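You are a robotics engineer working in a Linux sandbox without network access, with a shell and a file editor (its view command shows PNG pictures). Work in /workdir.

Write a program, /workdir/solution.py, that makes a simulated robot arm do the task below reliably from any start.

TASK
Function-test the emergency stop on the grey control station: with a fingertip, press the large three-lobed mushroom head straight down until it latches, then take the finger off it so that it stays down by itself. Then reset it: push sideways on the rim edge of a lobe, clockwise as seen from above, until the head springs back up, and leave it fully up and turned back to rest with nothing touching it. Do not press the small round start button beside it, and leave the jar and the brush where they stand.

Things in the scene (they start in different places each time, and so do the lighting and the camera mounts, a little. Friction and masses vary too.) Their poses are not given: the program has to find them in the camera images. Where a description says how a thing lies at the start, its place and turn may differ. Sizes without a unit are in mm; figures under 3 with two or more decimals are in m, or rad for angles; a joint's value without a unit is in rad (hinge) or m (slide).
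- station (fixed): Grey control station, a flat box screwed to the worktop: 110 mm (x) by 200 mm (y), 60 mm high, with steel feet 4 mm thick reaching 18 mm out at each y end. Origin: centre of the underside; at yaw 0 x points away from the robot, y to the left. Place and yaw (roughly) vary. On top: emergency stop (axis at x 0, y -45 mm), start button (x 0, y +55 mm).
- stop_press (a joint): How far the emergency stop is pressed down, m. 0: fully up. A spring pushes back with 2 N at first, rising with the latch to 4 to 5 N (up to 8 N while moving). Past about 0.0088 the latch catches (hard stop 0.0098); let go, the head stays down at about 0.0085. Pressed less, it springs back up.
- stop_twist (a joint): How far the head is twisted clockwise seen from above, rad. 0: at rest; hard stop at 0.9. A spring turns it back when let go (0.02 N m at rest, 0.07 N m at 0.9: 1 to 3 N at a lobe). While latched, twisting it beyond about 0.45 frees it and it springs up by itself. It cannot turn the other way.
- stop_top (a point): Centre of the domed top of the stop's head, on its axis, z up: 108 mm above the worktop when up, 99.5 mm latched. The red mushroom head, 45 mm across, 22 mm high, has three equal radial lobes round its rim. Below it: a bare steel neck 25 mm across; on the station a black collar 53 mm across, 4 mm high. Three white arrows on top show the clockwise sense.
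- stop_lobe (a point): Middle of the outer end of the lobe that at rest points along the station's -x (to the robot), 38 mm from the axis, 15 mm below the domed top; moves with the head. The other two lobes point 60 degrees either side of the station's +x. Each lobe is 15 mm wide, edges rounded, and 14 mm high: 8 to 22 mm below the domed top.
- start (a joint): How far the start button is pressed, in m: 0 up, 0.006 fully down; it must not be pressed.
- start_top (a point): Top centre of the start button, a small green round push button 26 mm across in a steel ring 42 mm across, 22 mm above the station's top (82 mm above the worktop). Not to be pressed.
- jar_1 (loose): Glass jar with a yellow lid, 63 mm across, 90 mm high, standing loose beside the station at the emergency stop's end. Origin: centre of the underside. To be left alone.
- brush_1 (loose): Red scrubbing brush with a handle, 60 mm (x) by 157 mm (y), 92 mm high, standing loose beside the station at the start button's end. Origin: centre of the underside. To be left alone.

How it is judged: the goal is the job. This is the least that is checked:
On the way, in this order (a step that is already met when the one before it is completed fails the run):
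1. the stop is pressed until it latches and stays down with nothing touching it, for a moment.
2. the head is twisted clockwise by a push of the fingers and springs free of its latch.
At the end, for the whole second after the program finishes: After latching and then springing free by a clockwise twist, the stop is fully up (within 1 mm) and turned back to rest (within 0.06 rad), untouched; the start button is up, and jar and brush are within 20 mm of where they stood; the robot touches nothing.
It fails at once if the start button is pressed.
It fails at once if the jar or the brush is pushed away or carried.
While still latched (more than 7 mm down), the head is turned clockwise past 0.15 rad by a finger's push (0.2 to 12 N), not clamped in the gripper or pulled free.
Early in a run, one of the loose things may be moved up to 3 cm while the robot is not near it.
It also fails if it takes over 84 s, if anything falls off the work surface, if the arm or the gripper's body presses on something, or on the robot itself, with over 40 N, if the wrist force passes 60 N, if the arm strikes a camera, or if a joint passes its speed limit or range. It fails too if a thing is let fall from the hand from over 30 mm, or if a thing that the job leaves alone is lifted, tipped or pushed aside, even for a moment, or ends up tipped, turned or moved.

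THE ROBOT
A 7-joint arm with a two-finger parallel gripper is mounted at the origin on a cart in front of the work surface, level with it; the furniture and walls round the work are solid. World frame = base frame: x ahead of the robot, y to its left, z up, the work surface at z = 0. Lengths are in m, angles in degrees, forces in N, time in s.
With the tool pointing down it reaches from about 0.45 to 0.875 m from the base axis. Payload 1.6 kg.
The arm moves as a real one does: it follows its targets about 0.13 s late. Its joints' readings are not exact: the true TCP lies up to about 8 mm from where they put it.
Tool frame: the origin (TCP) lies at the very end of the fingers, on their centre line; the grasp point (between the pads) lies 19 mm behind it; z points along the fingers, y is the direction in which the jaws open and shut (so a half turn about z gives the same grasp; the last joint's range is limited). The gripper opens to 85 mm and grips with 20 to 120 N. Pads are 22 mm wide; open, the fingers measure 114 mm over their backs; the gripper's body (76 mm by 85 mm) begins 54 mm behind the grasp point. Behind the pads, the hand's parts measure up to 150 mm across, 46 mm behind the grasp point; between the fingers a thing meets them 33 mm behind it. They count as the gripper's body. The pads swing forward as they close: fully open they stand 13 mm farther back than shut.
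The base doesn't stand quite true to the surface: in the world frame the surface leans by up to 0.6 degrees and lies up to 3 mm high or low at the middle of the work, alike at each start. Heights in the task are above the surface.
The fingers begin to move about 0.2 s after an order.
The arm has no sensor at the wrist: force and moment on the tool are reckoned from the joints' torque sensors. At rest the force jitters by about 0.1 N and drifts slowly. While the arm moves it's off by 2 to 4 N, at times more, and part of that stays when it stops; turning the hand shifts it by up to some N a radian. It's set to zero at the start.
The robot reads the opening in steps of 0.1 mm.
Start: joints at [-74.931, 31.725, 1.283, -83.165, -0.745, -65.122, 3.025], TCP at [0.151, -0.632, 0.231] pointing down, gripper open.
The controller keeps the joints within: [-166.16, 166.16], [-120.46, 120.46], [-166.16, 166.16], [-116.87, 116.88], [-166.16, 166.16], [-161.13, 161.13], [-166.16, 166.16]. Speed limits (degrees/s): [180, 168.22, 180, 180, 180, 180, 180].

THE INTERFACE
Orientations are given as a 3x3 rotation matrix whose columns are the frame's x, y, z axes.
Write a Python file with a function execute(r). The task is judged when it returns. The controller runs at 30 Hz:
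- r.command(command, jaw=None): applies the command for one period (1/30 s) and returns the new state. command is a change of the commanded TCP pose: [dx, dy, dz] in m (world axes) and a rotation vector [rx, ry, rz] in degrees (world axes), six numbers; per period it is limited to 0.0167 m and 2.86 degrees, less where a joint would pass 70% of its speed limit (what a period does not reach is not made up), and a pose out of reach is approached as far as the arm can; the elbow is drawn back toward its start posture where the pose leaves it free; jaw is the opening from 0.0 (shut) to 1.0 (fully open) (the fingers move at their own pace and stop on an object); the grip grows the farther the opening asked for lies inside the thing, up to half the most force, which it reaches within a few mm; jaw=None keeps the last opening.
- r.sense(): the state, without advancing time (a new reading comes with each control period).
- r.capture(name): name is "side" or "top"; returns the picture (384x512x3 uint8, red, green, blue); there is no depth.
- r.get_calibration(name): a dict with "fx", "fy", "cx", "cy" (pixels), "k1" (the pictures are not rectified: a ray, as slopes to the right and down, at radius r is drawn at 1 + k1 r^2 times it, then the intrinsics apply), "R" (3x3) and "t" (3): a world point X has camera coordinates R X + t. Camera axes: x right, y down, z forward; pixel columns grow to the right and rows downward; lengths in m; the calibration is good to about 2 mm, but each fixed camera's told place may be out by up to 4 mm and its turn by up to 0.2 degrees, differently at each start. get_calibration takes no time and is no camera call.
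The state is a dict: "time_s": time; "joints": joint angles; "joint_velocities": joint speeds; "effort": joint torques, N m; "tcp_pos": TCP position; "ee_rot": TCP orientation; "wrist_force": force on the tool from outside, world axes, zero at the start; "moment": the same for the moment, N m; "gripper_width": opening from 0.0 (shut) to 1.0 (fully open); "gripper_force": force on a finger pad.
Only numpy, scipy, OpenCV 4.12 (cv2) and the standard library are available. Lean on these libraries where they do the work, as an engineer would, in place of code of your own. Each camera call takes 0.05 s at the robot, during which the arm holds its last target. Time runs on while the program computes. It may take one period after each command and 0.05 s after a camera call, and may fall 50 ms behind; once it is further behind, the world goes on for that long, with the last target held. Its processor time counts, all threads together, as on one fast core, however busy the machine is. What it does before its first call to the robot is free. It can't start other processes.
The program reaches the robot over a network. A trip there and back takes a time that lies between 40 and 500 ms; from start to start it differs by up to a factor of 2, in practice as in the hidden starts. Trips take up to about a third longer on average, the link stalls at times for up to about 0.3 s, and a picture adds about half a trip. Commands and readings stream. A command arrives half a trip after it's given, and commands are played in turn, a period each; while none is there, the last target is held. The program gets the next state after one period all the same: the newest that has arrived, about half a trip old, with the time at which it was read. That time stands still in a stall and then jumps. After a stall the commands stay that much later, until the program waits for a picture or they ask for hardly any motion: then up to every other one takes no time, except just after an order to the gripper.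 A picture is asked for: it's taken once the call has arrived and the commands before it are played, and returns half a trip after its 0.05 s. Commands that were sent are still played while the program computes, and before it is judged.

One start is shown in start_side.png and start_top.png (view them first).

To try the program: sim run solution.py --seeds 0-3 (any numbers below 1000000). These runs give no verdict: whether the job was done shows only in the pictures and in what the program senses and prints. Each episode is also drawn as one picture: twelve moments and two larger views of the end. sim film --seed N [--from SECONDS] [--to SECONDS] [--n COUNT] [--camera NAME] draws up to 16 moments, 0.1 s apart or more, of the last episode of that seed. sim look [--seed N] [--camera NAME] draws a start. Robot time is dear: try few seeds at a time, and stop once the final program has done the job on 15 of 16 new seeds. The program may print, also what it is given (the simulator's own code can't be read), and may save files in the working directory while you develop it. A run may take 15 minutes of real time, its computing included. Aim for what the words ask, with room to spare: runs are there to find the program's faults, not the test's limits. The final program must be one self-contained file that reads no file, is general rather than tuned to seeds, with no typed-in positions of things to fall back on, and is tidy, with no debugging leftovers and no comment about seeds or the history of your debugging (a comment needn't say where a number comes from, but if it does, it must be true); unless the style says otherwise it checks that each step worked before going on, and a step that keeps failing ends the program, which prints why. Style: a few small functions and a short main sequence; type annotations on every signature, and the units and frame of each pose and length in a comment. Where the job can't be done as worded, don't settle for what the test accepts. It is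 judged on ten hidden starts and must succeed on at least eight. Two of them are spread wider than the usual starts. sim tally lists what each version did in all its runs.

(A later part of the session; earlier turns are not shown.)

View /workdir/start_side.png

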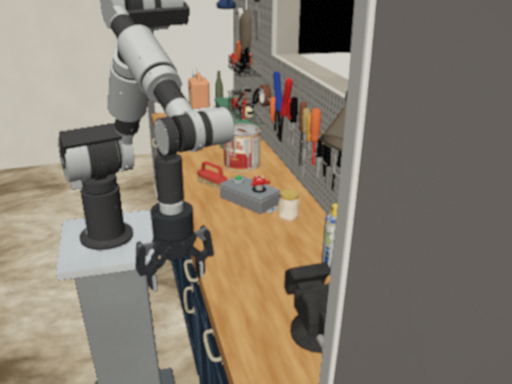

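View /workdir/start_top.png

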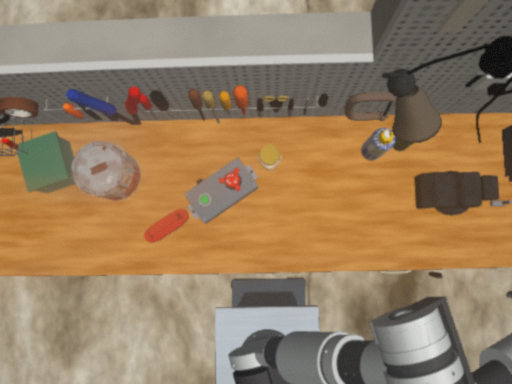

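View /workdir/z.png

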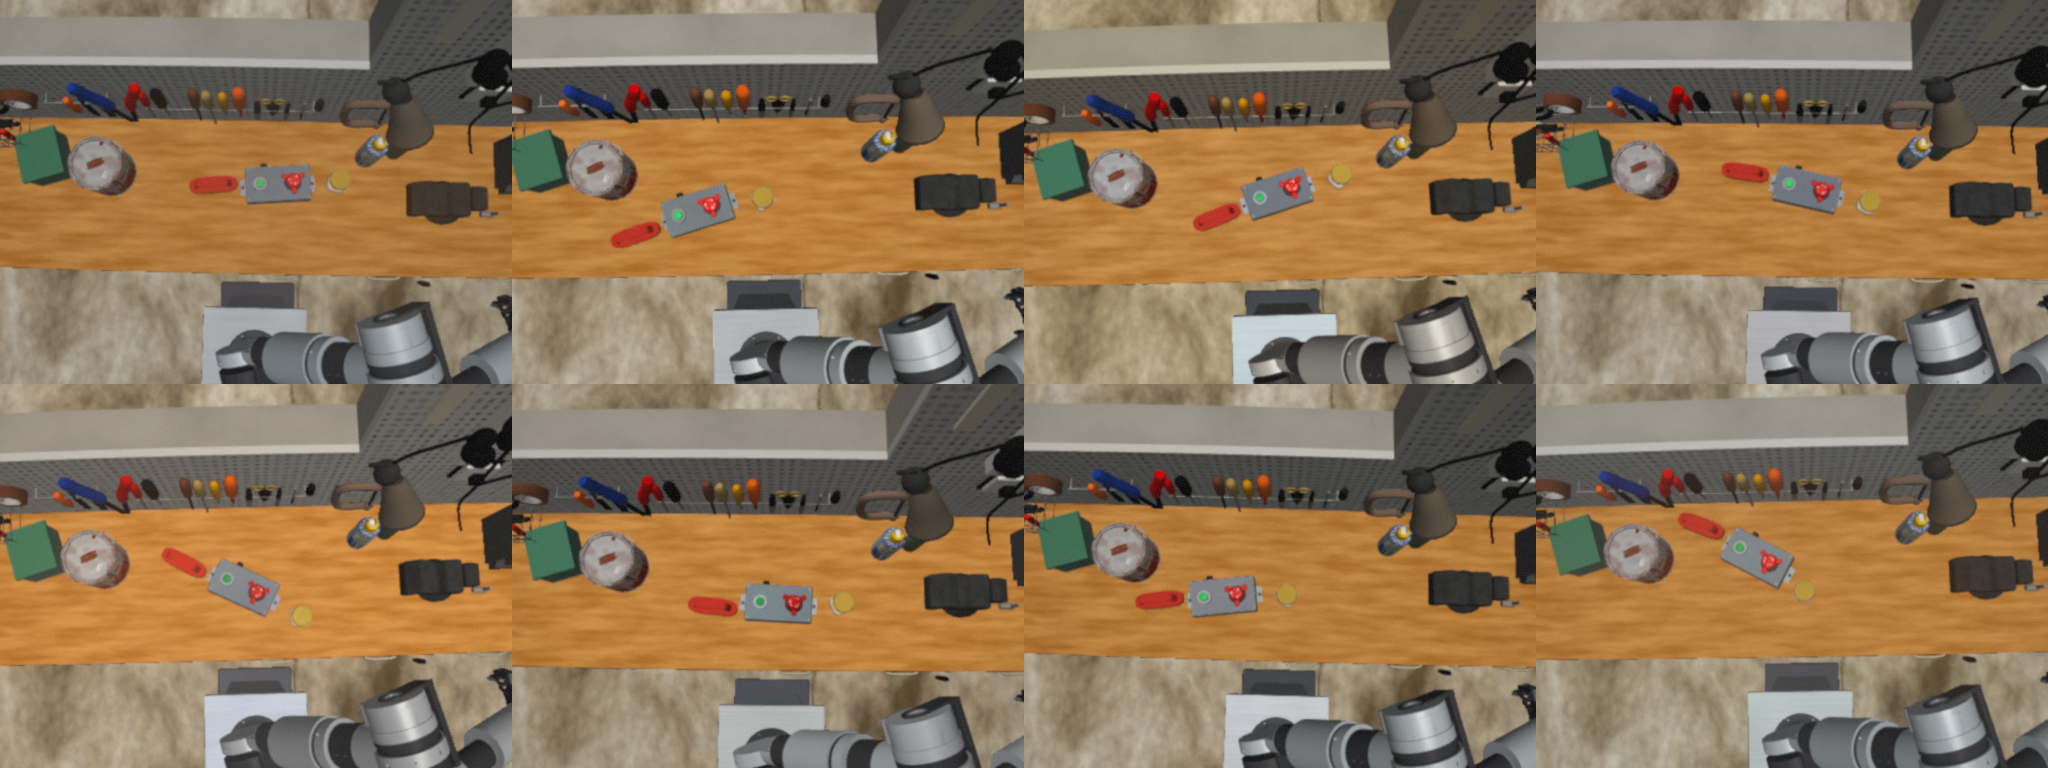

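```bash
cd /workdir; cat > base.py <<'E'
import cv2
import numpy as np
from scipy.spatial.transform import Rotation
DT=1/30
def to_plane(px,cal,z):
    K=np.array([[cal['fx'],0,cal['cx']],[0,cal['fy'],cal['cy']],[0,0,1]])
    s=cv2.undistortPoints(np.array(px,float).reshape(1,1,2),K,np.array([cal['k1'],0,0,0])).ravel()
    o=-cal['R'].T@cal['t']; d=cal['R'].T@np.append(s,1)
    return o+d*(z-o[2])/d[2]
def blobs(mask,cal,z):
    out=[]
    for c in cv2.findContours(mask.astype(np.uint8),cv2.RETR_EXTERNAL,cv2.CHAIN_APPROX_NONE)[0]:
        m=cv2.moments(cv2.drawContours(np.zeros(mask.shape,np.uint8),[c],0,1,-1))
        px=np.array([m['m10'],m['m01']])/m['m00']
        p=to_plane(px,cal,z); sc=(cal['R']@p+cal['t'])[2]/cal['fx']
        out.append((p[:2],2*sc*np.sqrt(m['m00']/np.pi)))
    return out
def find(img,cal,v=False):
    f=img.astype(float); R,G,B=f.transpose(2,0,1); S=f.sum(2)+30
    reds=[b for b in blobs((R-np.maximum(G,B))/S>0.24,cal,0.096) if 0.035<b[1]<0.07]
    gr=[b for b in blobs((G-np.maximum(R,B))/S>0.08,cal,0.081) if 0.016<b[1]<0.036]
    ps=[(abs(np.linalg.norm(a[0]-b[0])-0.1),a,b) for a in reds for b in gr]
    e,a,b=min(ps,key=lambda p:p[0])
    d=b[0]-a[0]; yaw=np.arctan2(d[1],d[0])-np.pi/2
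    if v: print(len(reds),len(gr),round(e,4),a,b,np.degrees(yaw))
    return a[0],yaw
def down(yaw):
    return Rotation.from_euler('z',yaw)*Rotation.from_euler('x',np.pi)
def u(a): return np.array([np.cos(a),np.sin(a),0])
class Arm:
    def __init__(s,r):
        s.r=r; s.st=r.sense(); s.p=s.st['tcp_pos'].copy(); s.R=Rotation.from_matrix(s.st['ee_rot']); s.yaw=np.arctan2(s.st['ee_rot'][1,0],s.st['ee_rot'][0,0]); s.log=[]; s.tag=''
    def step(s,p,yaw):
        R=down(yaw)
        s.st=s.r.command(np.r_[p-s.p,(R*s.R.inv()).as_rotvec(degrees=True)],jaw=0.0)
        s.p,s.R,s.yaw=np.array(p),R,yaw
        s.log.append((s.tag,s.p.copy(),yaw,s.st))
    def path(s,fn,T):
        n=max(2,int(T/DT))
        for i in range(1,n+1): s.step(*fn(0.5-0.5*np.cos(np.pi*i/n)))
    def move(s,p,yaw=None,v=0.08):
        yaw=s.yaw if yaw is None else yaw
        p0,y0=s.p.copy(),s.yaw
        s.path(lambda k:(p0+k*(p-p0),y0+k*(yaw-y0)),max(0.4,np.linalg.norm(p-p0)/v,abs(yaw-y0)/0.8))
    def wait(s,T):
        for _ in range(int(T/DT)): s.step(s.p,s.yaw)
    def transit(s,p,yaw):
        p0,y0=s.p.copy(),s.yaw
        a0,a1=np.arctan2(p0[1],p0[0]),np.arctan2(p[1],p[0]); r0,r1=np.hypot(*p0[:2]),np.hypot(*p[:2])
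        def fn(k):
            b=np.sin(np.pi*k)
            rr=r0+k*(r1-r0); rr+=b*(0.52-rr)
            return rr*u(a0+k*(a1-a0))+[0,0,p0[2]+k*(p[2]-p0[2])+0.1*b],y0+k*(yaw-y0)
        s.path(fn,4.0)
E
python3 -c "
from base import *
import glob,pickle
for f in sorted(glob.glob('d/g_*')):
    d=pickle.load(open(f,'rb')); find(*d['top'],True)
for i in range(2,10): find(cv2.imread('pics/look_%d.png'%i)[...,::-1],d['top'][1],True)
"
cat base.py > e1.py; cat >> e1.py <<'E'
import pickle
def touch(a,d,dist,v,thr):
    p0=a.p.copy(); F=[]
    for i in range(int(dist/v/DT)):
        a.step(a.p+d*v*DT,a.yaw); F.append(-a.st['wrist_force']@d)
        if i>25 and F[-1]-np.median(F[18:])>thr: break
    print(a.tag,a.st['time_s'],a.st['tcp_pos'],a.p,F[-1])
    a.wait(0.8)
def execute(r):
    a=Arm(r); ims={}
    c,yaw=find(r.capture('top'),r.get_calibration('top'),True); c=np.r_[c,0]; Z=np.array([0,0,1.])
    try:
        g=yaw+np.radians(240)
        a.tag='transit'; a.transit(c+0.17*Z,yaw); a.wait(0.5); ims['h']=r.capture('side'); ims['ht']=r.capture('top')
        print(a.st['tcp_pos']-a.p,a.st['joints'])
        a.move(c+0.048*u(g)+0.13*Z,g-np.pi); a.move(c+0.048*u(g)+0.08*Z); a.wait(.5)
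        a.tag='z'; touch(a,-Z,0.035,0.005,6); z0=a.st['tcp_pos'][2]-0.06; c[2]=z0
        for k,ang in enumerate((240,120,0)):
            g=yaw+np.radians(ang); h=yaw+np.radians((60,-60,0)[k]); a.tag='m'
            if k:
                a.move(a.p+0.04*Z); a.move(c+0.048*u(g)+0.125*Z,h)
            a.move(c+0.048*u(g)+0.085*Z); a.wait(.5)
            a.tag='p%d'%ang; touch(a,-u(g),0.03,0.005,6); print('rad',(a.st['tcp_pos']-c)@u(g))
            ims[a.tag]=r.capture('side')
            a.tag='m'; a.move(a.p+0.006*u(g))
        a.move(a.p+0.04*Z); a.move(c+0.118*Z); a.wait(.5)
        a.tag='press'; touch(a,-Z,0.03,0.005,13); a.tag='up'; a.move(c+0.17*Z); a.wait(.5); ims['l']=r.capture('side')
    finally:
        pickle.dump((a.log,ims,c,yaw,r.get_calibration('side')),open('d/e1_%.3f.pkl'%c[0],'wb'))
E
sim run e1.py --seeds 0-1
```

```text
3 1 0.0004 (array([ 0.51163405, -0.21508473]), np.float64(0.05265041838229417)) (array([ 0.55260981, -0.12425019]), np.float64(0.02438345238283414)) -24.28029537334726
3 1 0.0 (array([ 0.45739469, -0.01340423]), np.float64(0.051356899097584854)) (array([0.49533868, 0.07907189]), np.float64(0.02317505046418512)) -22.308895831714977
4 1 0.001 (array([ 0.54298332, -0.03176208]), np.float64(0.048748392828391406)) (array([0.49428194, 0.0544714 ]), np.float64(0.0242160072066407)) 29.456105484520297
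3 1 0.0012 (array([ 0.52294122, -0.08741472]), np.float64(0.050372086885097374)) (array([ 0.46602315, -0.00659842]), np.float64(0.023791754934056192)) 35.15663366663118
4 1 0.0006 (array([ 0.53593536, -0.1012557 ]), np.float64(0.05119967599625923)) (array([ 0.53423192, -0.00186551]), np.float64(0.0244113599767376)) 0.9818902038640848
3 1 0.0038 (array([0.4738417 , 0.18212342]), np.float64(0.05526032102236503)) (array([0.44618617, 0.2821721 ]), np.float64(0.027525248567150527)) 15.451903940633626
3 1 0.0002 (array([ 0.52193914, -0.02418977]), np.float64(0.052553481618947254)) (array([0.49425041, 0.07207784]), np.float64(0.024332109927694752)) 16.046426370193256
3 1 0.0 (array([ 0.50933644, -0.07738632]), np.float64(0.05226926727254549)) (array([0.53487359, 0.01926287]), np.float64(0.025336526984323086)) -14.800738341811476
4 2 0.0005 (array([0.45846179, 0.0092026 ]), np.float64(0.05064902709311091)) (array([0.5031808 , 0.09921021]), np.float64(0.023153762403773884)) -26.41983643290523
3 1 0.0009 (array([ 0.42442247, -0.06360315]), np.float64(0.0526082974853904)) (array([0.43307344, 0.03694387]), np.float64(0.023487528356350817)) -4.917564497174357
3 1 0.0013 (array([0.45806506, 0.14006948]), np.float64(0.05067516021206283)) (array([0.45174262, 0.24117224]), np.float64(0.025396441479714815)) 3.5783156333119313
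3 1 0.0023 (array([0.5506176 , 0.07793098]), np.float64(0.052390478802328916)) (array([0.60080842, 0.16702317]), np.float64(0.02504095005069933)) -29.39509576359815
seed 0: ran (48.23 s)
  peaks (forces smoothed over 0.04 s; joint_speed as a share of its limit): {'wrist_N': 45.39, 'joint_speed': 0.52}
  printed:
    3 1 0.0 (array([ 0.45739469, -0.01340423]), np.float64(0.051356899097584854)) (array([0.49533868, 0.07907189]), np.float64(0.02317505046418512)) -22.308895831714977
    [-0.00019928  0.0007292   0.00068514] [ 1.99063835e+00  1.77182203e+01 -1.17369058e-01 -1.16145856e+02
      8.01807386e-03 -4.61020598e+01  2.40480216e+01]
    z 12.675 [ 0.41930541 -0.04278297  0.06071976] [ 0.4194114  -0.04275163  0.05816667] 5.921407249485647
    p240 17.275 [ 0.42785683 -0.03605078  0.0854344 ] [ 0.43088552 -0.03388627  0.08556745] 16.100198194153702
    rad 0.036842369784198005
    p120 27.8833 [0.45331158 0.01447565 0.08538775] [0.45420502 0.0102147  0.08556745] 6.584649460606667
    rad 0.027767424628317307
    p0 36.2083 [ 0.48903871 -0.02674052  0.08587553] [ 0.48484083 -0.02466569  0.08556745] 2.2198004247724334
    rad 0.03387558888818538
    press 44.0083 [ 0.45757047 -0.01358558  0.09841292] [ 0.45739469 -0.01340423  0.09523412] 18.016953700781908
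seed 1: ran (47.36 s)
  peaks (forces smoothed over 0.04 s; joint_speed as a share of its limit): {'wrist_N': 33.61, 'joint_speed': 0.37}
  printed:
    3 1 0.0004 (array([ 0.51163405, -0.21508473]), np.float64(0.05265041838229417)) (array([ 0.55260981, -0.12425019]), np.float64(0.02438345238283414)) -24.28029537334726
    [-9.79080301e-04 -5.92992886e-05 -2.67764188e-04] [ -25.43287654   25.27703164    7.33561548 -103.83826015   -4.05184643
      -51.20928947    8.05488499]
    z 12.4667 [ 0.47262569 -0.24316243  0.05951264] [ 0.47266368 -0.24310811  0.0575    ] 11.430898223849864
    p240 16.9333 [ 0.48071646 -0.23680323  0.08435128] [ 0.48389472 -0.23503193  0.08446653] 3.378746655321018
    rad 0.0374684984925292
    p120 28.5667 [ 0.5095018  -0.19375739  0.08412709] [ 0.50984013 -0.19717434  0.08446653] 6.627816369621383
    rad 0.021170055819971362
    p0 35.5583 [ 0.54666979 -0.23086239  0.08493997] [ 0.54323427 -0.22933969  0.08446653] 6.780248622667314
    rad 0.037960293684580475
    press 43.325 [ 0.51177106 -0.2152318   0.09721668] [ 0.51163405 -0.21508473  0.09396653] 16.060939875133396
seed 0 drawn, picture: /workdir/pics/film_6_0.png
seed 1 drawn, picture: /workdir/pics/film_6_1.png
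2 run
```

```bash
cd /workdir; cat > pl.py <<'E'
import cv2,numpy as np
def panel(t,ys,title,W=900,H=260,lim=None):
    im=np.full((H,W,3),255,np.uint8); ys=[np.asarray(y) for y in ys]
    lo,hi=lim or (min(y.min() for y in ys),max(y.max() for y in ys)); hi+=1e-9
    X=lambda v:(45+(v-t[0])/(t[-1]-t[0])*(W-50)); Y=lambda v:(H-15-(v-lo)/(hi-lo)*(H-30))
    for v in np.linspace(lo,hi,6):
        cv2.line(im,(45,int(Y(v))),(W,int(Y(v))),(220,)*3); cv2.putText(im,'%.1f'%v,(0,int(Y(v))+4),0,.38,0)
    for v in np.arange(np.ceil(t[0]),t[-1],1 if t[-1]-t[0]<25 else 5):
        cv2.line(im,(int(X(v)),0),(int(X(v)),H),(220,)*3); cv2.putText(im,'%d'%v,(int(X(v)),H-2),0,.38,0)
    for y,c in zip(ys,[(0,0,255),(0,150,0),(255,0,0),(0,0,0),(200,0,200),(0,160,220)]):
        cv2.polylines(im,[np.c_[X(t),Y(y)].astype(np.int32)],False,c,1,cv2.LINE_AA)
    cv2.putText(im,title,(60,12),0,.45,0); return im
E
python3 -c "
from pl import *
import pickle,glob
from scipy.spatial.transform import Rotation
cols=[]
for f in sorted(glob.glob('d/e1*')):
    log,ims,c,yaw,cal=pickle.load(open(f,'rb'))
    t=np.array([l[3]['time_s'] for l in log]);F=np.array([l[3]['wrist_force'] for l in log]);P=np.array([l[3]['tcp_pos'] for l in log]);C=np.array([l[1] for l in log]);J=np.array([l[3]['joints'] for l in log])
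    tilt=np.degrees(np.arccos([-l[3]['ee_rot'][2,2] for l in log]))
    cols.append(np.vstack([panel(t,F.T,'F',lim=(-15,15),H=400),panel(t,((P-c)*1e3).T,'P',lim=(-50,150)),panel(t,((P-C)*1e3).T,'P-C',lim=(-5,5)),panel(t,[tilt,J[:,3]+116],'tilt,j4',lim=(-2,8))]))
cv2.imwrite('z.png',np.hstack(cols))
"
```

View /workdir/z.png

View /workdir/pics/film_6_0.png

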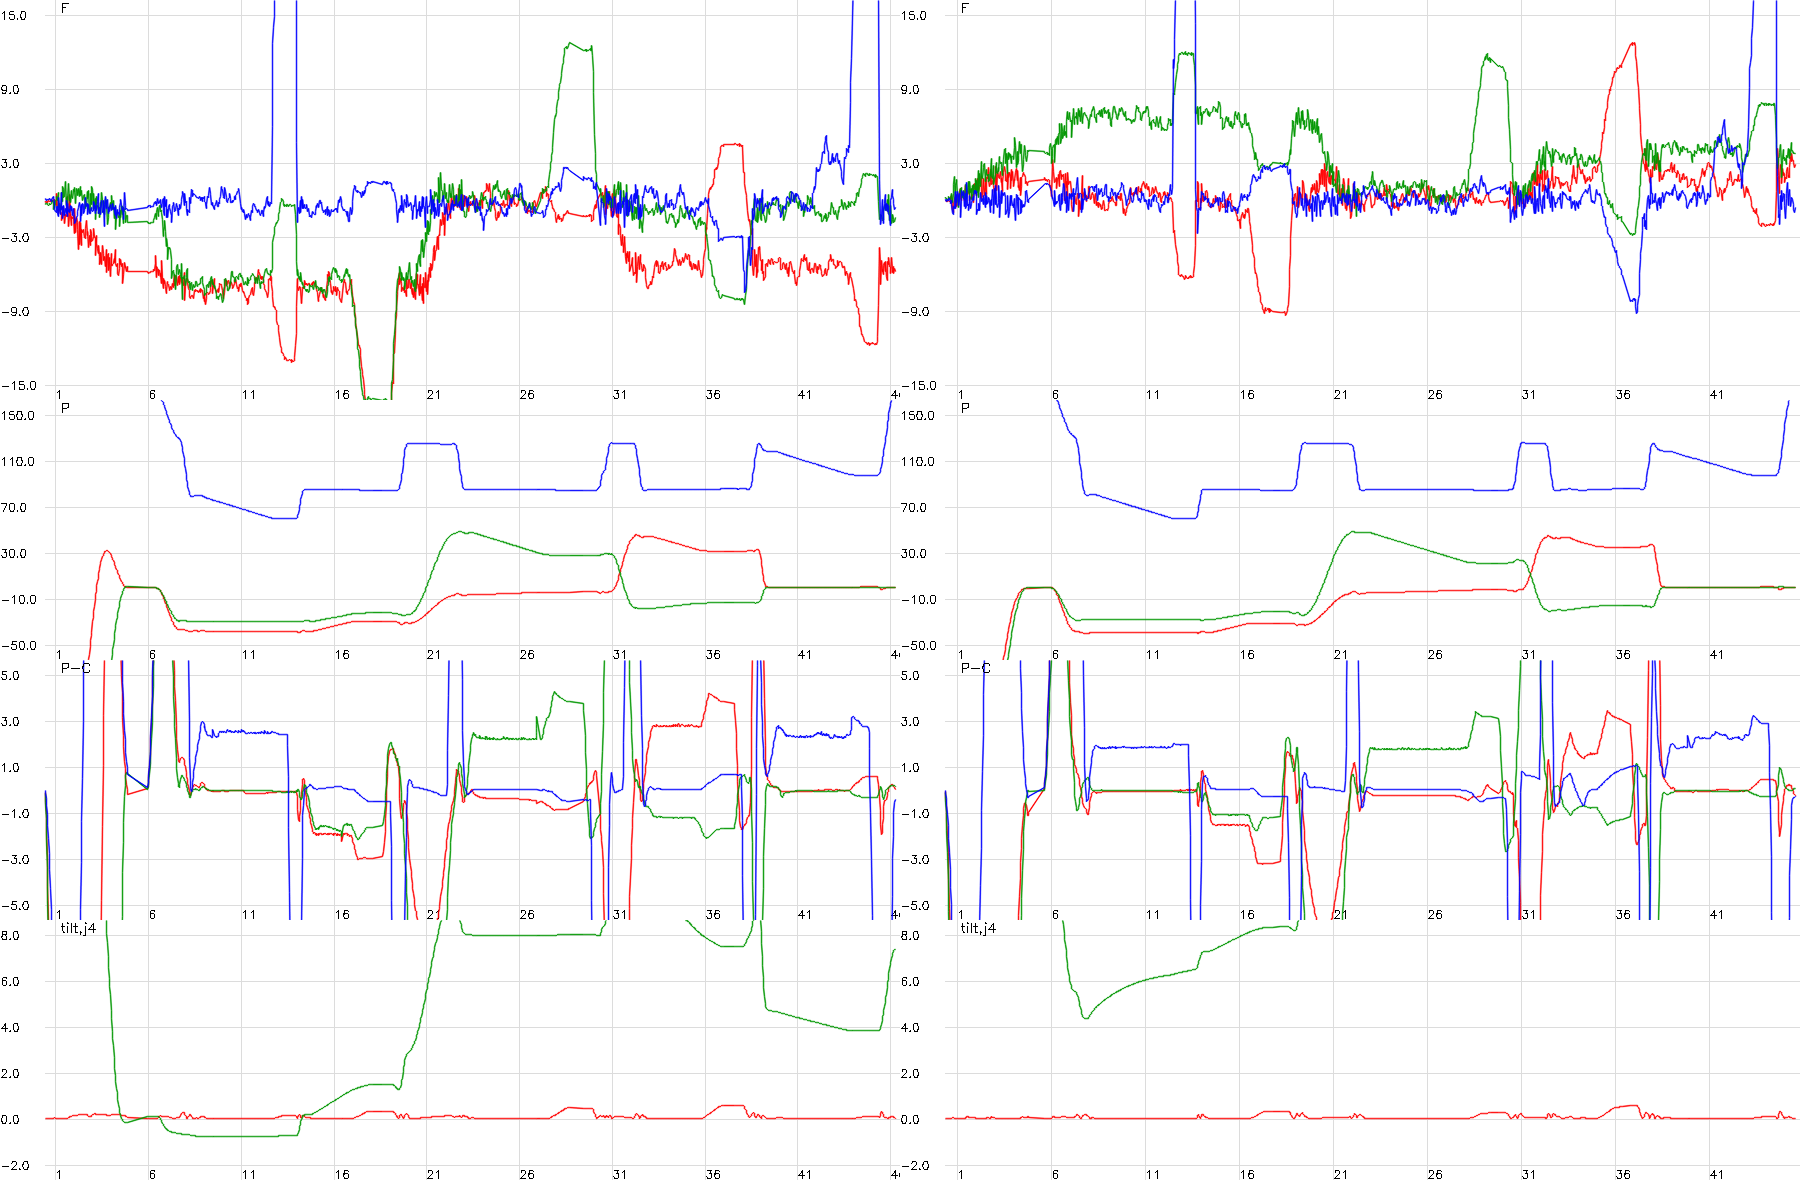

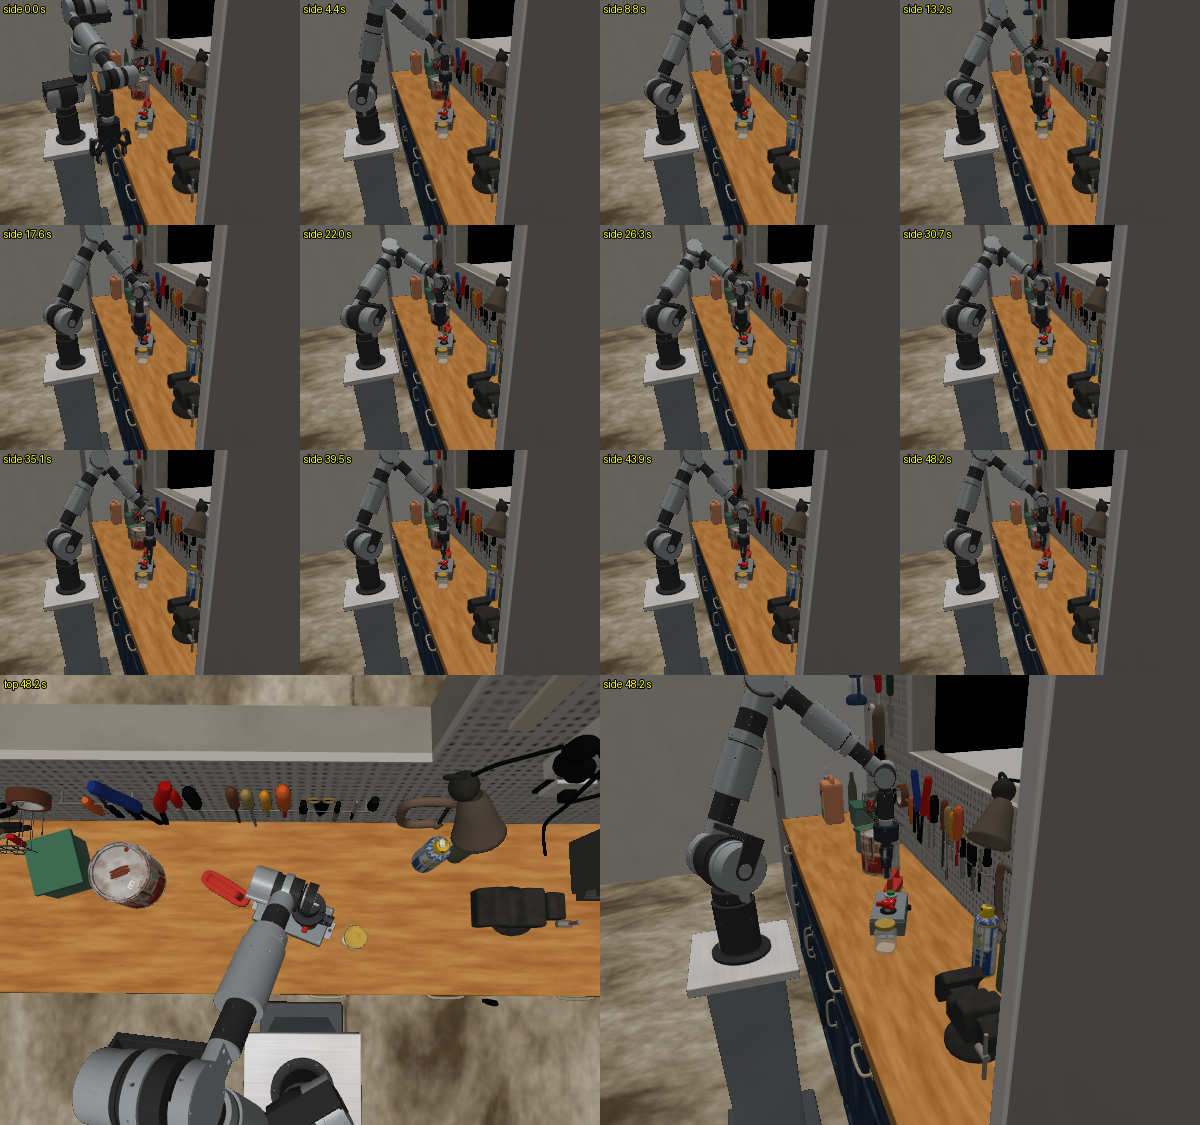

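```bash
cd /workdir; python3 -c "
from pl import *
import pickle,glob
np.set_printoptions(precision=1,suppress=True,linewidth=150)
rows=[]
for f in sorted(glob.glob('d/e1*')):
    log,ims,c,yaw,cal=pickle.load(open(f,'rb'))
    for l in log[::30]: print(l[0],round(l[3]['time_s'],1),l[3]['joints'],l[3]['tcp_pos']*1e3,round(np.hypot(*l[1][:2]),3),l[3]['gripper_width'].__round__(3),l[3]['moment'])
    p=cal['R']@(c+[0,0,.1])+cal['t']; x,y=(p[:2]/p[2]*cal['fx']+[cal['cx'],cal['cy']]).astype(int)
    rows.append(np.hstack([cv2.resize(ims[k][y-55:y+25,x-30:x+30,::-1],None,fx=6,fy=6,interpolation=cv2.INTER_CUBIC) for k in ('h','p240','p120','p0','l')]))
cv2.imwrite('z.png',np.vstack(rows))
"
```

View /workdir/z.png

```text
transit 0.4 [-74.9  31.7   1.3 -83.2  -0.7 -65.1   3. ] [ 151.3 -632.2  231.3] 0.65 1.0 [-0.1  0.  -0. ]
transit 1.4 [-71.1  28.    1.5 -87.3  -0.7 -64.6   4.3] [ 185.1 -592.2  244.6] 0.573 0.099 [0.1 0.2 0.1]
transit 2.4 [-52.5  15.5   5.2 -97.9  -1.5 -66.4  11.4] [ 330.4 -413.3  298.4] 0.52 0.0 [0.1 0.5 0.1]
transit 3.4 [ -28.9   15.    11.6 -103.6   -3.4  -61.6   21.5] [ 478.  -198.7  265.8] 0.499 0.0 [-0.   0.9  0.1]
transit 4.4 [  -6.2   16.5    7.2 -115.5   -2.8  -48.    26.3] [467.5 -29.8 182.5] 0.458 0.0 [-0.3  0.9  0.2]
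transit 6.4 [   3.2   18.1   -1.7 -115.9    0.8  -46.    22.2] [456.9 -13.8 169.6] 0.444 0.0 [-0.2  0.9  0.2]
transit 7.4 [  20.1   25.9  -27.6 -116.6   17.7  -41.5  -51.3] [423.3 -40.5 133.4] 0.422 0.0 [-1.3  1.   0.4]
z 8.4 [  24.4   35.9  -36.  -116.7   34.1  -38.   -71.8] [419.6 -42.7  80.1] 0.422 0.0 [-1.2  1.3  0.5]
z 9.4 [  24.5   36.5  -36.3 -116.8   35.1  -37.8  -72.7] [419.4 -42.8  76.7] 0.422 0.0 [-1.1  1.3  0.5]
z 10.4 [  24.6   37.3  -36.6 -116.8   36.4  -37.6  -73.9] [419.4 -42.8  71.9] 0.422 0.0 [-1.2  1.1  0.4]
z 11.4 [  24.7   38.2  -36.9 -116.8   37.8  -37.3  -75.2] [419.2 -42.8  66.8] 0.422 0.0 [-1.2  1.3  0.5]
z 12.4 [  24.8   39.   -37.2 -116.8   39.1  -37.1  -76.4] [419.3 -42.8  61.8] 0.422 0.0 [-1.   1.2  0.4]
z 13.4 [  24.8   39.4  -37.6 -116.7   40.   -37.3  -77.3] [419.3 -42.8  60.6] 0.422 0.0 [0.1 2.4 0.4]
p240 14.4 [  27.2   37.4  -40.3 -115.8   37.6  -40.2  -74.9] [419.5 -42.4  85.6] 0.422 0.0 [-1.3  1.1  0.4]
p240 15.4 [  27.4   37.6  -40.3 -115.5   37.5  -40.4  -74.5] [421.7 -41.1  85.6] 0.425 0.0 [-1.3  1.3  0.5]
p240 16.4 [  27.7   37.9  -40.3 -115.    37.5  -40.7  -74. ] [425.5 -38.4  85.7] 0.429 0.0 [-1.1  1.4  0.5]
p240 17.4 [  27.9   38.1  -40.3 -114.6   37.4  -41.   -73.5] [427.9 -35.9  85.3] 0.432 0.0 [-2.5  2.2  0.4]
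m 19.0 [  28.    38.2  -40.3 -114.5   37.3  -41.1  -73.3] [427.9 -35.5  85.1] 0.428 0.0 [-3.   2.9  0.5]
m 20.0 [  31.2   35.1  -44.6 -113.1   34.5  -45.7  -70.8] [426.6 -36.9 125.7] 0.429 0.0 [-1.1  1.2  0.4]
m 21.0 [  39.    42.4  -54.6 -110.4   44.6  -51.5  -34.4] [434.5 -12.8 125.6] 0.442 0.0 [-0.5  1.2  0.3]
m 22.0 [  46.9   54.2  -67.6 -106.9   57.8  -62.2   24. ] [447.7  25.5 125.3] 0.452 0.0 [0.2 0.5 0.1]
m 23.0 [  46.1   56.6  -64.1 -107.9   61.2  -59.    36.6] [450.4  34.2  86.8] 0.452 0.0 [-0.2 -0.1 -0.1]
p120 24.0 [  45.6   56.2  -63.5 -108.    60.9  -58.3   36.5] [451.3  31.8  85.6] 0.453 0.0 [0.1 0.2 0. ]
p120 25.0 [  44.8   55.8  -62.9 -108.    60.4  -57.9   36.2] [451.9  26.8  85.6] 0.453 0.0 [0.1 0.1 0. ]
p120 26.0 [  44.    55.4  -62.4 -108.    59.9  -57.5   36. ] [452.5  21.9  85.6] 0.453 0.0 [-0.  -0.1  0. ]
p120 26.9 [  43.2   55.   -61.9 -108.    59.5  -57.1   35.8] [453.1  17.2  85.6] 0.454 0.0 [-0.1  0.1 -0. ]
p120 28.0 [  42.6   54.6  -61.4 -108.    59.1  -56.8   35.6] [453.3  14.4  85.3] 0.454 0.0 [1.3 0.3 0. ]
m 29.7 [  42.1   54.1  -60.7 -108.    58.5  -56.5   35.7] [453.7  14.1  85.1] 0.454 0.0 [2.2 0.3 0. ]
m 30.7 [  44.    52.3  -63.  -107.1   55.7  -58.5   38.6] [452.9  15.9 112.6] 0.466 0.0 [ 0. -0.  0.]
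m 31.7 [  33.8   43.4  -49.6 -103.8   41.   -52.9    5.8] [486.6 -16.5 125.7] 0.503 0.0 [0.1 0.7 0.2]
p0 32.7 [  24.1   41.4  -36.2 -105.    33.6  -44.9   -7.5] [501.3 -31.7  85. ] 0.502 0.0 [-0.1  0.9  0.2]
p0 33.7 [  22.6   39.7  -33.2 -106.1   30.5  -43.4   -5. ] [499.2 -30.6  85.6] 0.497 0.0 [-0.2  0.9  0.2]
p0 34.7 [  22.    38.6  -31.6 -107.1   28.9  -42.5   -3.5] [494.6 -28.7  85.6] 0.493 0.0 [-0.1  0.9  0.2]
p0 35.7 [  21.9   38.   -31.  -107.9   28.3  -41.9   -2.9] [489.9 -27.1  85.6] 0.488 0.0 [-0.3  1.   0.2]
p0 36.7 [  22.2   37.6  -30.9 -108.4   28.2  -41.2   -2.8] [488.8 -26.4  86.1] 0.485 0.0 [-1.3 -0.7  0.3]
m 38.2 [  22.1   37.7  -30.9 -108.2   28.2  -41.5   -2.8] [489.1 -26.6  86.2] 0.491 0.0 [-1.2 -0.2  0.1]
m 39.2 [  26.2   32.8  -33.3 -111.    25.5  -43.7    0.5] [459.3 -14.  119.4] 0.458 0.0 [-0.3  1.   0.2]
press 40.2 [  26.3   32.9  -33.3 -111.4   25.8  -43.1    0.4] [457.3 -13.6 116.6] 0.458 0.0 [-0.3  0.9  0.1]
press 41.2 [  26.    33.4  -32.9 -111.6   26.2  -42.5   -0. ] [457.3 -13.4 111.4] 0.458 0.0 [-0.1  0.9  0.2]
press 42.2 [  25.7   33.8  -32.5 -111.8   26.6  -41.9   -0.4] [457.4 -13.5 106.5] 0.458 -0.0 [-0.3  1.   0.1]
press 43.2 [  25.4   34.2  -32.2 -112.1   27.   -41.3   -0.7] [457.4 -13.4 101.4] 0.458 -0.0 [-0.1  0.9  0.2]
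press 44.2 [  25.1   34.5  -32.  -112.2   27.3  -40.9   -1.1] [457.7 -13.7  98.2] 0.458 -0.0 [-0.   1.7  0.2]
up 45.2 [  25.1   34.5  -31.9 -112.1   27.4  -40.9   -1.2] [458.  -13.7  98. ] 0.458 -0.0 [0.3 2.2 0.2]
up 46.2 [  29.5   28.8  -36.9 -108.6   22.2  -49.8    3.7] [457.4 -13.2 170.2] 0.458 0.0 [-0.2  1.   0.2]
transit 0.3 [-74.9  31.7   1.3 -83.2  -0.7 -65.1   3. ] [ 151.3 -632.2  231.3] 0.65 1.0 [ 0.  0. -0.]
transit 1.3 [-71.3  27.5   1.5 -87.6  -0.8 -64.9   3.3] [ 182.2 -589.3  248.8] 0.581 0.001 [-0.1  0.   0. ]
transit 2.3 [-57.   15.5   4.5 -97.7  -1.3 -66.9   4.8] [ 291.7 -439.9  300.5] 0.52 0.0 [ 0.  -0.   0.1]
transit 3.3 [ -40.3   18.     9.2 -101.    -3.2  -61.3    7.2] [ 434.1 -316.8  255. ] 0.548 0.0 [ 0.  -0.1  0.2]
transit 4.3 [ -27.6   24.6    9.  -103.8   -4.8  -52.     8.7] [ 507.8 -223.1  176.4] 0.555 0.0 [ 0.1 -0.1  0.3]
transit 6.1 [ -24.6   25.5    6.  -103.7   -3.3  -50.9    4.2] [ 510.7 -216.2  168.8] 0.546 0.0 [ 0.1 -0.   0.4]
transit 7.1 [ -33.9   25.6   12.9 -110.4   -7.8  -44.8  -50.3] [ 474.6 -241.8  131.8] 0.532 0.0 [ 0.2 -0.   0.6]
z 8.1 [ -29.7   30.7    7.3 -111.4   -6.1  -38.2  -54.4] [ 472.4 -243.1   80.5] 0.532 0.0 [ 0.2 -0.1  0.5]
z 9.1 [ -27.2   31.6    4.  -110.7   -3.4  -37.8  -56.8] [ 472.6 -243.1   76.2] 0.532 0.0 [ 0.2 -0.   0.5]
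z 10.1 [ -25.5   32.5    1.7 -110.2   -1.5  -37.3  -58.6] [ 472.6 -243.1   71.2] 0.532 0.0 [ 0.2 -0.   0.5]
z 11.1 [ -24.3   33.3    0.1 -109.9   -0.1  -36.8  -59.9] [ 472.6 -243.1   66.2] 0.532 0.0 [0.2 0.  0.6]
z 12.1 [ -23.5   33.9   -1.  -109.8    1.   -36.3  -60.8] [ 472.6 -243.1   61.2] 0.532 0.0 [ 0.2 -0.   0.4]
z 13.1 [ -22.9   34.3   -1.8 -109.6    1.7  -36.1  -61.5] [ 472.7 -243.2   59.5] 0.532 0.0 [1.2 1.  0.6]
m 14.1 [ -22.4   32.    -2.5 -108.7    2.1  -39.2  -61.9] [ 473.2 -243.4   85.1] 0.532 0.0 [ 0.2 -0.   0.6]
p240 15.1 [ -21.8   32.2   -2.9 -108.4    2.4  -39.4  -61.9] [ 474.9 -241.4   84.5] 0.534 0.0 [ 0.2 -0.   0.5]
p240 16.1 [ -21.2   32.4   -3.1 -108.     2.6  -39.6  -61.6] [ 479.  -238.5   84.5] 0.536 0.0 [ 0.2 -0.   0.5]
p240 17.1 [ -20.7   32.7   -3.3 -107.7    2.7  -39.9  -61.2] [ 480.7 -236.5   84.2] 0.538 -0.0 [-0.6  1.2  0.5]
m 18.5 [ -20.6   32.7   -3.5 -107.7    2.7  -40.   -61.2] [ 480.7 -236.2   84.2] 0.535 -0.0 [-0.6  1.5  0.6]
m 19.5 [ -20.6   29.    -4.  -106.4    2.7  -44.6  -60.6] [ 479.  -238.9  125.2] 0.535 0.0 [ 0.1 -0.   0.5]
m 20.5 [  -9.4   31.7  -15.1 -104.1   11.   -45.6  -17.8] [ 489.8 -210.5  124.6] 0.533 0.0 [0.1 0.  0.3]
m 21.5 [   2.6   35.7  -26.7 -101.4   20.6  -47.8   41.1] [ 504.4 -173.   124.4] 0.534 0.0 [ 0.  -0.   0.1]
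m 22.5 [   0.1   37.9  -22.2 -103.5   20.   -42.6   51.6] [ 506.3 -167.3   83.7] 0.534 0.0 [-0.  0. -0.]
p120 23.5 [  -2.1   36.8  -19.2 -104.1   17.2  -42.    53.7] [ 507.1 -170.2   84.5] 0.536 0.0 [-0.  0. -0.]
p120 24.5 [  -4.1   36.2  -16.9 -104.3   15.   -41.7   55.1] [ 507.6 -175.1   84.5] 0.538 0.0 [ 0.1 -0.  -0.1]
p120 25.5 [  -6.    35.8  -15.  -104.4   13.2  -41.5   56.1] [ 508.1 -180.2   84.5] 0.54 0.0 [ 0. -0.  0.]
p120 26.5 [  -7.6   35.5  -13.4 -104.5   11.7  -41.4   56.9] [ 508.6 -185.1   84.5] 0.542 0.0 [ 0.1 -0.  -0. ]
p120 27.5 [  -9.    35.2  -12.  -104.5   10.4  -41.3   57.6] [ 509.  -190.1   84.5] 0.544 0.0 [ 0.1 -0.  -0. ]
p120 28.5 [ -10.3   35.1  -10.7 -104.5    9.4  -41.3   58.1] [ 509.5 -193.7   84.2] 0.546 -0.0 [1.1 0.1 0.1]
m 29.9 [ -11.4   34.8   -9.3 -104.7    8.4  -41.4   58.8] [ 509.7 -194.    84.1] 0.546 -0.0 [1.9 0.1 0.1]
m 30.9 [ -10.8   31.5   -9.5 -103.9    7.   -45.    60.4] [ 510.1 -191.2  120.1] 0.55 0.0 [ 0.1 -0.  -0. ]
m 31.9 [-22.1  32.3   3.4 -99.6  -2.5 -48.2  19.6] [ 545.6 -224.9  125. ] 0.603 0.0 [ 0.1 -0.   0.3]
m 32.9 [-23.3  36.4   4.3 -99.3  -3.6 -44.6   7.1] [ 554.7 -234.6   83.8] 0.603 0.0 [ 0.1 -0.1  0.3]
p0 33.9 [-22.   36.4   2.5 -99.3  -2.2 -44.4   5.9] [ 552.6 -233.6   84.5] 0.598 0.0 [ 0.1 -0.   0.3]
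p0 34.9 [-21.1  36.2   1.2 -99.8  -1.1 -44.    5. ] [ 547.8 -231.5   84.5] 0.593 0.0 [ 0.1 -0.1  0.4]
p0 35.9 [ -20.4   36.     0.3 -100.2   -0.3  -43.3    4.3] [ 546.4 -230.7   85.2] 0.59 0.0 [-0.8 -1.7  0.3]
m 37.3 [-20.   36.2  -0.3 -99.9   0.2 -43.6   3.9] [ 546.7 -230.9   85.2] 0.596 0.0 [-0.4 -1.1  0.4]
m 38.3 [ -19.2   31.8   -1.2 -102.     0.9  -46.4    3.5] [ 524.1 -220.9  119.5] 0.555 0.0 [ 0.1 -0.1  0.4]
press 39.3 [ -18.5   31.    -2.  -104.2    1.4  -44.8    3.1] [ 511.6 -215.1  115.9] 0.555 0.0 [ 0.1 -0.1  0.4]
press 40.3 [ -18.3   31.5   -2.3 -104.3    1.7  -44.3    2.8] [ 511.6 -215.1  111.4] 0.555 0.0 [ 0.1 -0.   0.3]
press 41.3 [ -18.2   31.9   -2.5 -104.4    1.9  -43.7    2.7] [ 511.6 -215.2  106.6] 0.555 -0.0 [ 0.1 -0.   0.4]
press 42.3 [ -18.1   32.4   -2.6 -104.6    2.1  -43.1    2.5] [ 511.6 -215.1  101.4] 0.555 -0.0 [ 0.1 -0.1  0.3]
press 43.3 [ -18.    32.8   -2.7 -104.7    2.2  -42.6    2.4] [ 511.7 -215.2   97.3] 0.555 -0.0 [0.4 0.2 0.3]
up 44.3 [ -17.9   32.8   -2.9 -104.6    2.3  -42.5    2.3] [ 512.1 -215.4   96.9] 0.555 -0.0 [0.8 0.8 0.3]
up 45.3 [ -17.7   27.4   -3.1 -101.7    1.9  -50.9    2.7] [ 511.8 -215.1  165.8] 0.555 0.0 [ 0.1 -0.1  0.4]
```

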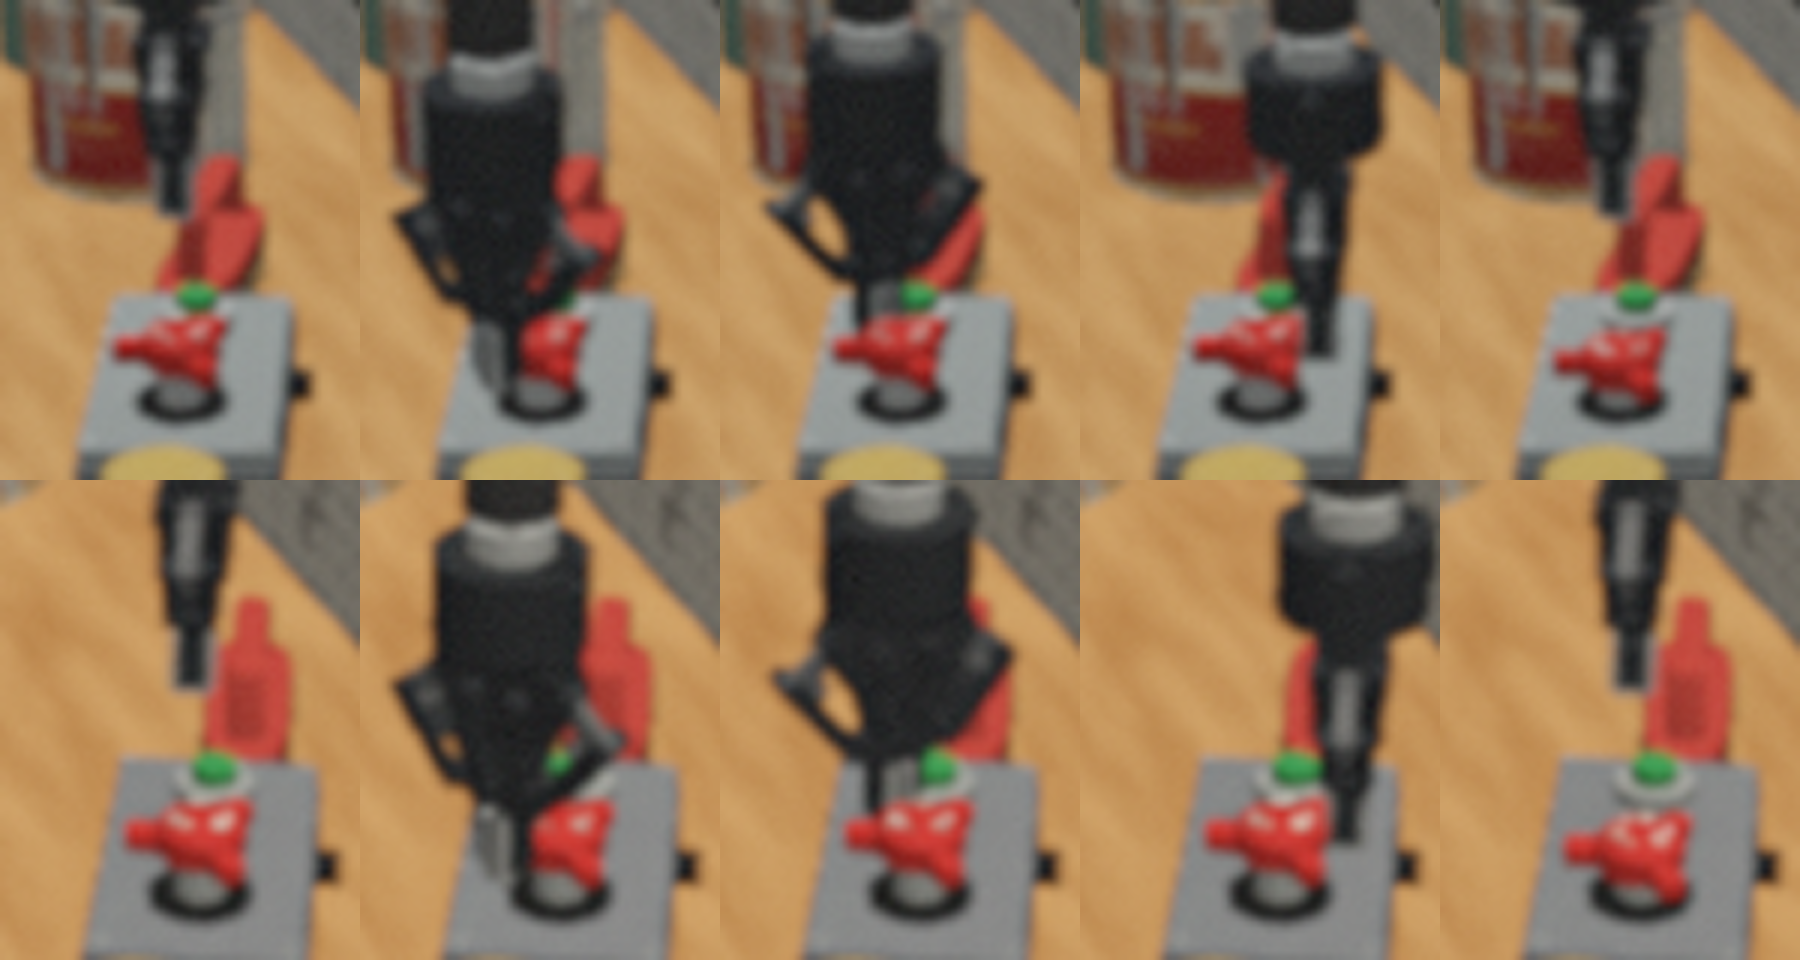

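```bash
cd /workdir; python3 -c "
from base import *
from pl import *
import pickle,glob
np.set_printoptions(precision=3,suppress=True,linewidth=150)
for f in sorted(glob.glob('d/e1*')):
    log,ims,c,yaw,cal=pickle.load(open(f,'rb'))
    for tag in ('z','p240','p120','p0','press'):
        L=[l for l in log if l[0]==tag]; F0=np.mean([l[3]['wrist_force'] for l in L[10:30]],0); l=L[-1]
        dF=l[3]['wrist_force']-F0; g=(l[3]['tcp_pos']-l[1])*1e3
        print(tag,dF,g,dF@g/(g@g))
    L=[l for l in log if l[0]=='press']
    print(np.array([(l[3]['time_s'],l[3]['tcp_pos'][2]*1e3,l[1][2]*1e3,l[3]['wrist_force'][2]) for l in L[50::4]]))
d=pickle.load(open(sorted(glob.glob('d/g_*'))[2],'rb'))
cal=d['top'][1]
for px in [(200,121),(300,120),(250,277),(378,152)]: print(to_plane(px,cal,0))
cv2.imwrite('z.png',np.hstack([cv2.resize(d[n][0][0:280,150:450,::-1],None,fx=3,fy=3,interpolation=cv2.INTER_CUBIC) for n in d]))
"
```

View /workdir/z.png

```text
z [-5.406  6.599 43.954] [-0.065 -0.093  2.401] 18.22233854219085
p240 [-9.512 -8.982  2.17 ] [-2.981 -1.609 -0.493] 3.56176806651404
p120 [-0.876 12.96   3.095] [-0.817  3.859 -0.485] 3.116180281140687
p0 [10.589 -6.954 -3.527] [ 3.856 -1.689  0.654] 2.769486501853991
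press [-6.434  2.544 41.511] [ 0.574 -0.339  2.739] 13.734436482275358
[[ 41.05  112.355 110.067   0.127]
 [ 41.175 111.728 109.401  -0.622]
 [ 41.308 111.06  108.734  -0.207]
 [ 41.442 110.392 108.067  -0.358]
 [ 41.575 109.727 107.401  -0.708]
 [ 41.7   109.105 106.734  -0.476]
 [ 41.85  108.414 106.067   0.615]
 [ 41.983 107.808 105.401   2.643]
 [ 42.117 107.187 104.734   2.462]
 [ 42.25  106.473 104.067   2.851]
 [ 42.367 105.864 103.401   3.934]
 [ 42.517 105.099 102.734   5.065]
 [ 42.633 104.466 102.067   3.869]
 [ 42.775 103.697 101.401   2.895]
 [ 42.908 103.034 100.734   3.004]
 [ 43.042 102.403 100.067   3.47 ]
 [ 43.183 101.7    99.401   3.04 ]
 [ 43.317 101.004  98.734   2.718]
 [ 43.442 100.347  98.067   1.248]
 [ 43.583  99.738  97.401   3.468]
 [ 43.717  99.095  96.734   3.838]
 [ 43.833  98.602  96.067   9.518]
 [ 43.875  98.55   95.401  11.462]
 [ 44.108  98.307  95.234  23.121]
 [ 44.25   98.235  95.234  26.497]
 [ 44.375  98.113  95.234  32.919]
 [ 44.508  97.997  95.234  39.344]
 [ 44.633  97.98   95.234  40.832]
 [ 44.775  97.973  95.234  40.902]]
z [-5.791  4.923 26.156] [ 0.001 -0.093  1.967] 13.152159857557132
p240 [-8.768 -4.071  2.587] [-3.199 -1.206 -0.289] 2.7357116966600405
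p120 [-0.281 10.17   0.232] [ 0.064  3.192 -0.375] 3.1309119990623238
p0 [ 9.687 -5.193 -6.1  ] [ 3.038 -1.275  0.908] 2.612413387242228
press [-4.124  3.589 31.78 ] [ 0.457 -0.284  2.899] 10.263388129153963
[[ 40.325 111.253 108.967  -0.516]
 [ 40.458 110.551 108.3     0.601]
 [ 40.592 109.869 107.633   0.473]
 [ 40.717 109.254 106.967   0.358]
 [ 40.858 108.548 106.3    -0.054]
 [ 40.992 107.879 105.633   0.227]
 [ 41.125 107.282 104.967   1.793]
 [ 41.258 106.695 104.3     3.796]
 [ 41.392 106.124 103.633   4.33 ]
 [ 41.525 105.403 102.967   4.684]
 [ 41.65  104.731 102.3     5.336]
 [ 41.792 104.004 101.633   6.556]
 [ 41.917 103.321 100.967   4.775]
 [ 42.058 102.501 100.3     4.189]
 [ 42.192 101.831  99.633   4.455]
 [ 42.317 101.257  98.967   4.21 ]
 [ 42.458 100.568  98.3     3.96 ]
 [ 42.583  99.909  97.633   2.906]
 [ 42.725  99.146  96.967   0.95 ]
 [ 42.858  98.598  96.3     2.901]
 [ 42.983  98.036  95.633   3.637]
 [ 43.125  97.402  94.967   9.117]
 [ 43.258  97.292  94.3    13.133]
 [ 43.392  97.157  93.967  18.953]
 [ 43.525  97.042  93.967  24.167]
 [ 43.658  96.924  93.967  29.195]
 [ 43.792  96.865  93.967  31.791]
 [ 43.925  96.869  93.967  32.147]
 [ 44.058  96.865  93.967  32.143]]
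[0.747 0.191 0.   ]
[ 0.745 -0.132  0.   ]
[0.249 0.034 0.   ]
[ 0.637 -0.379  0.   ]
```

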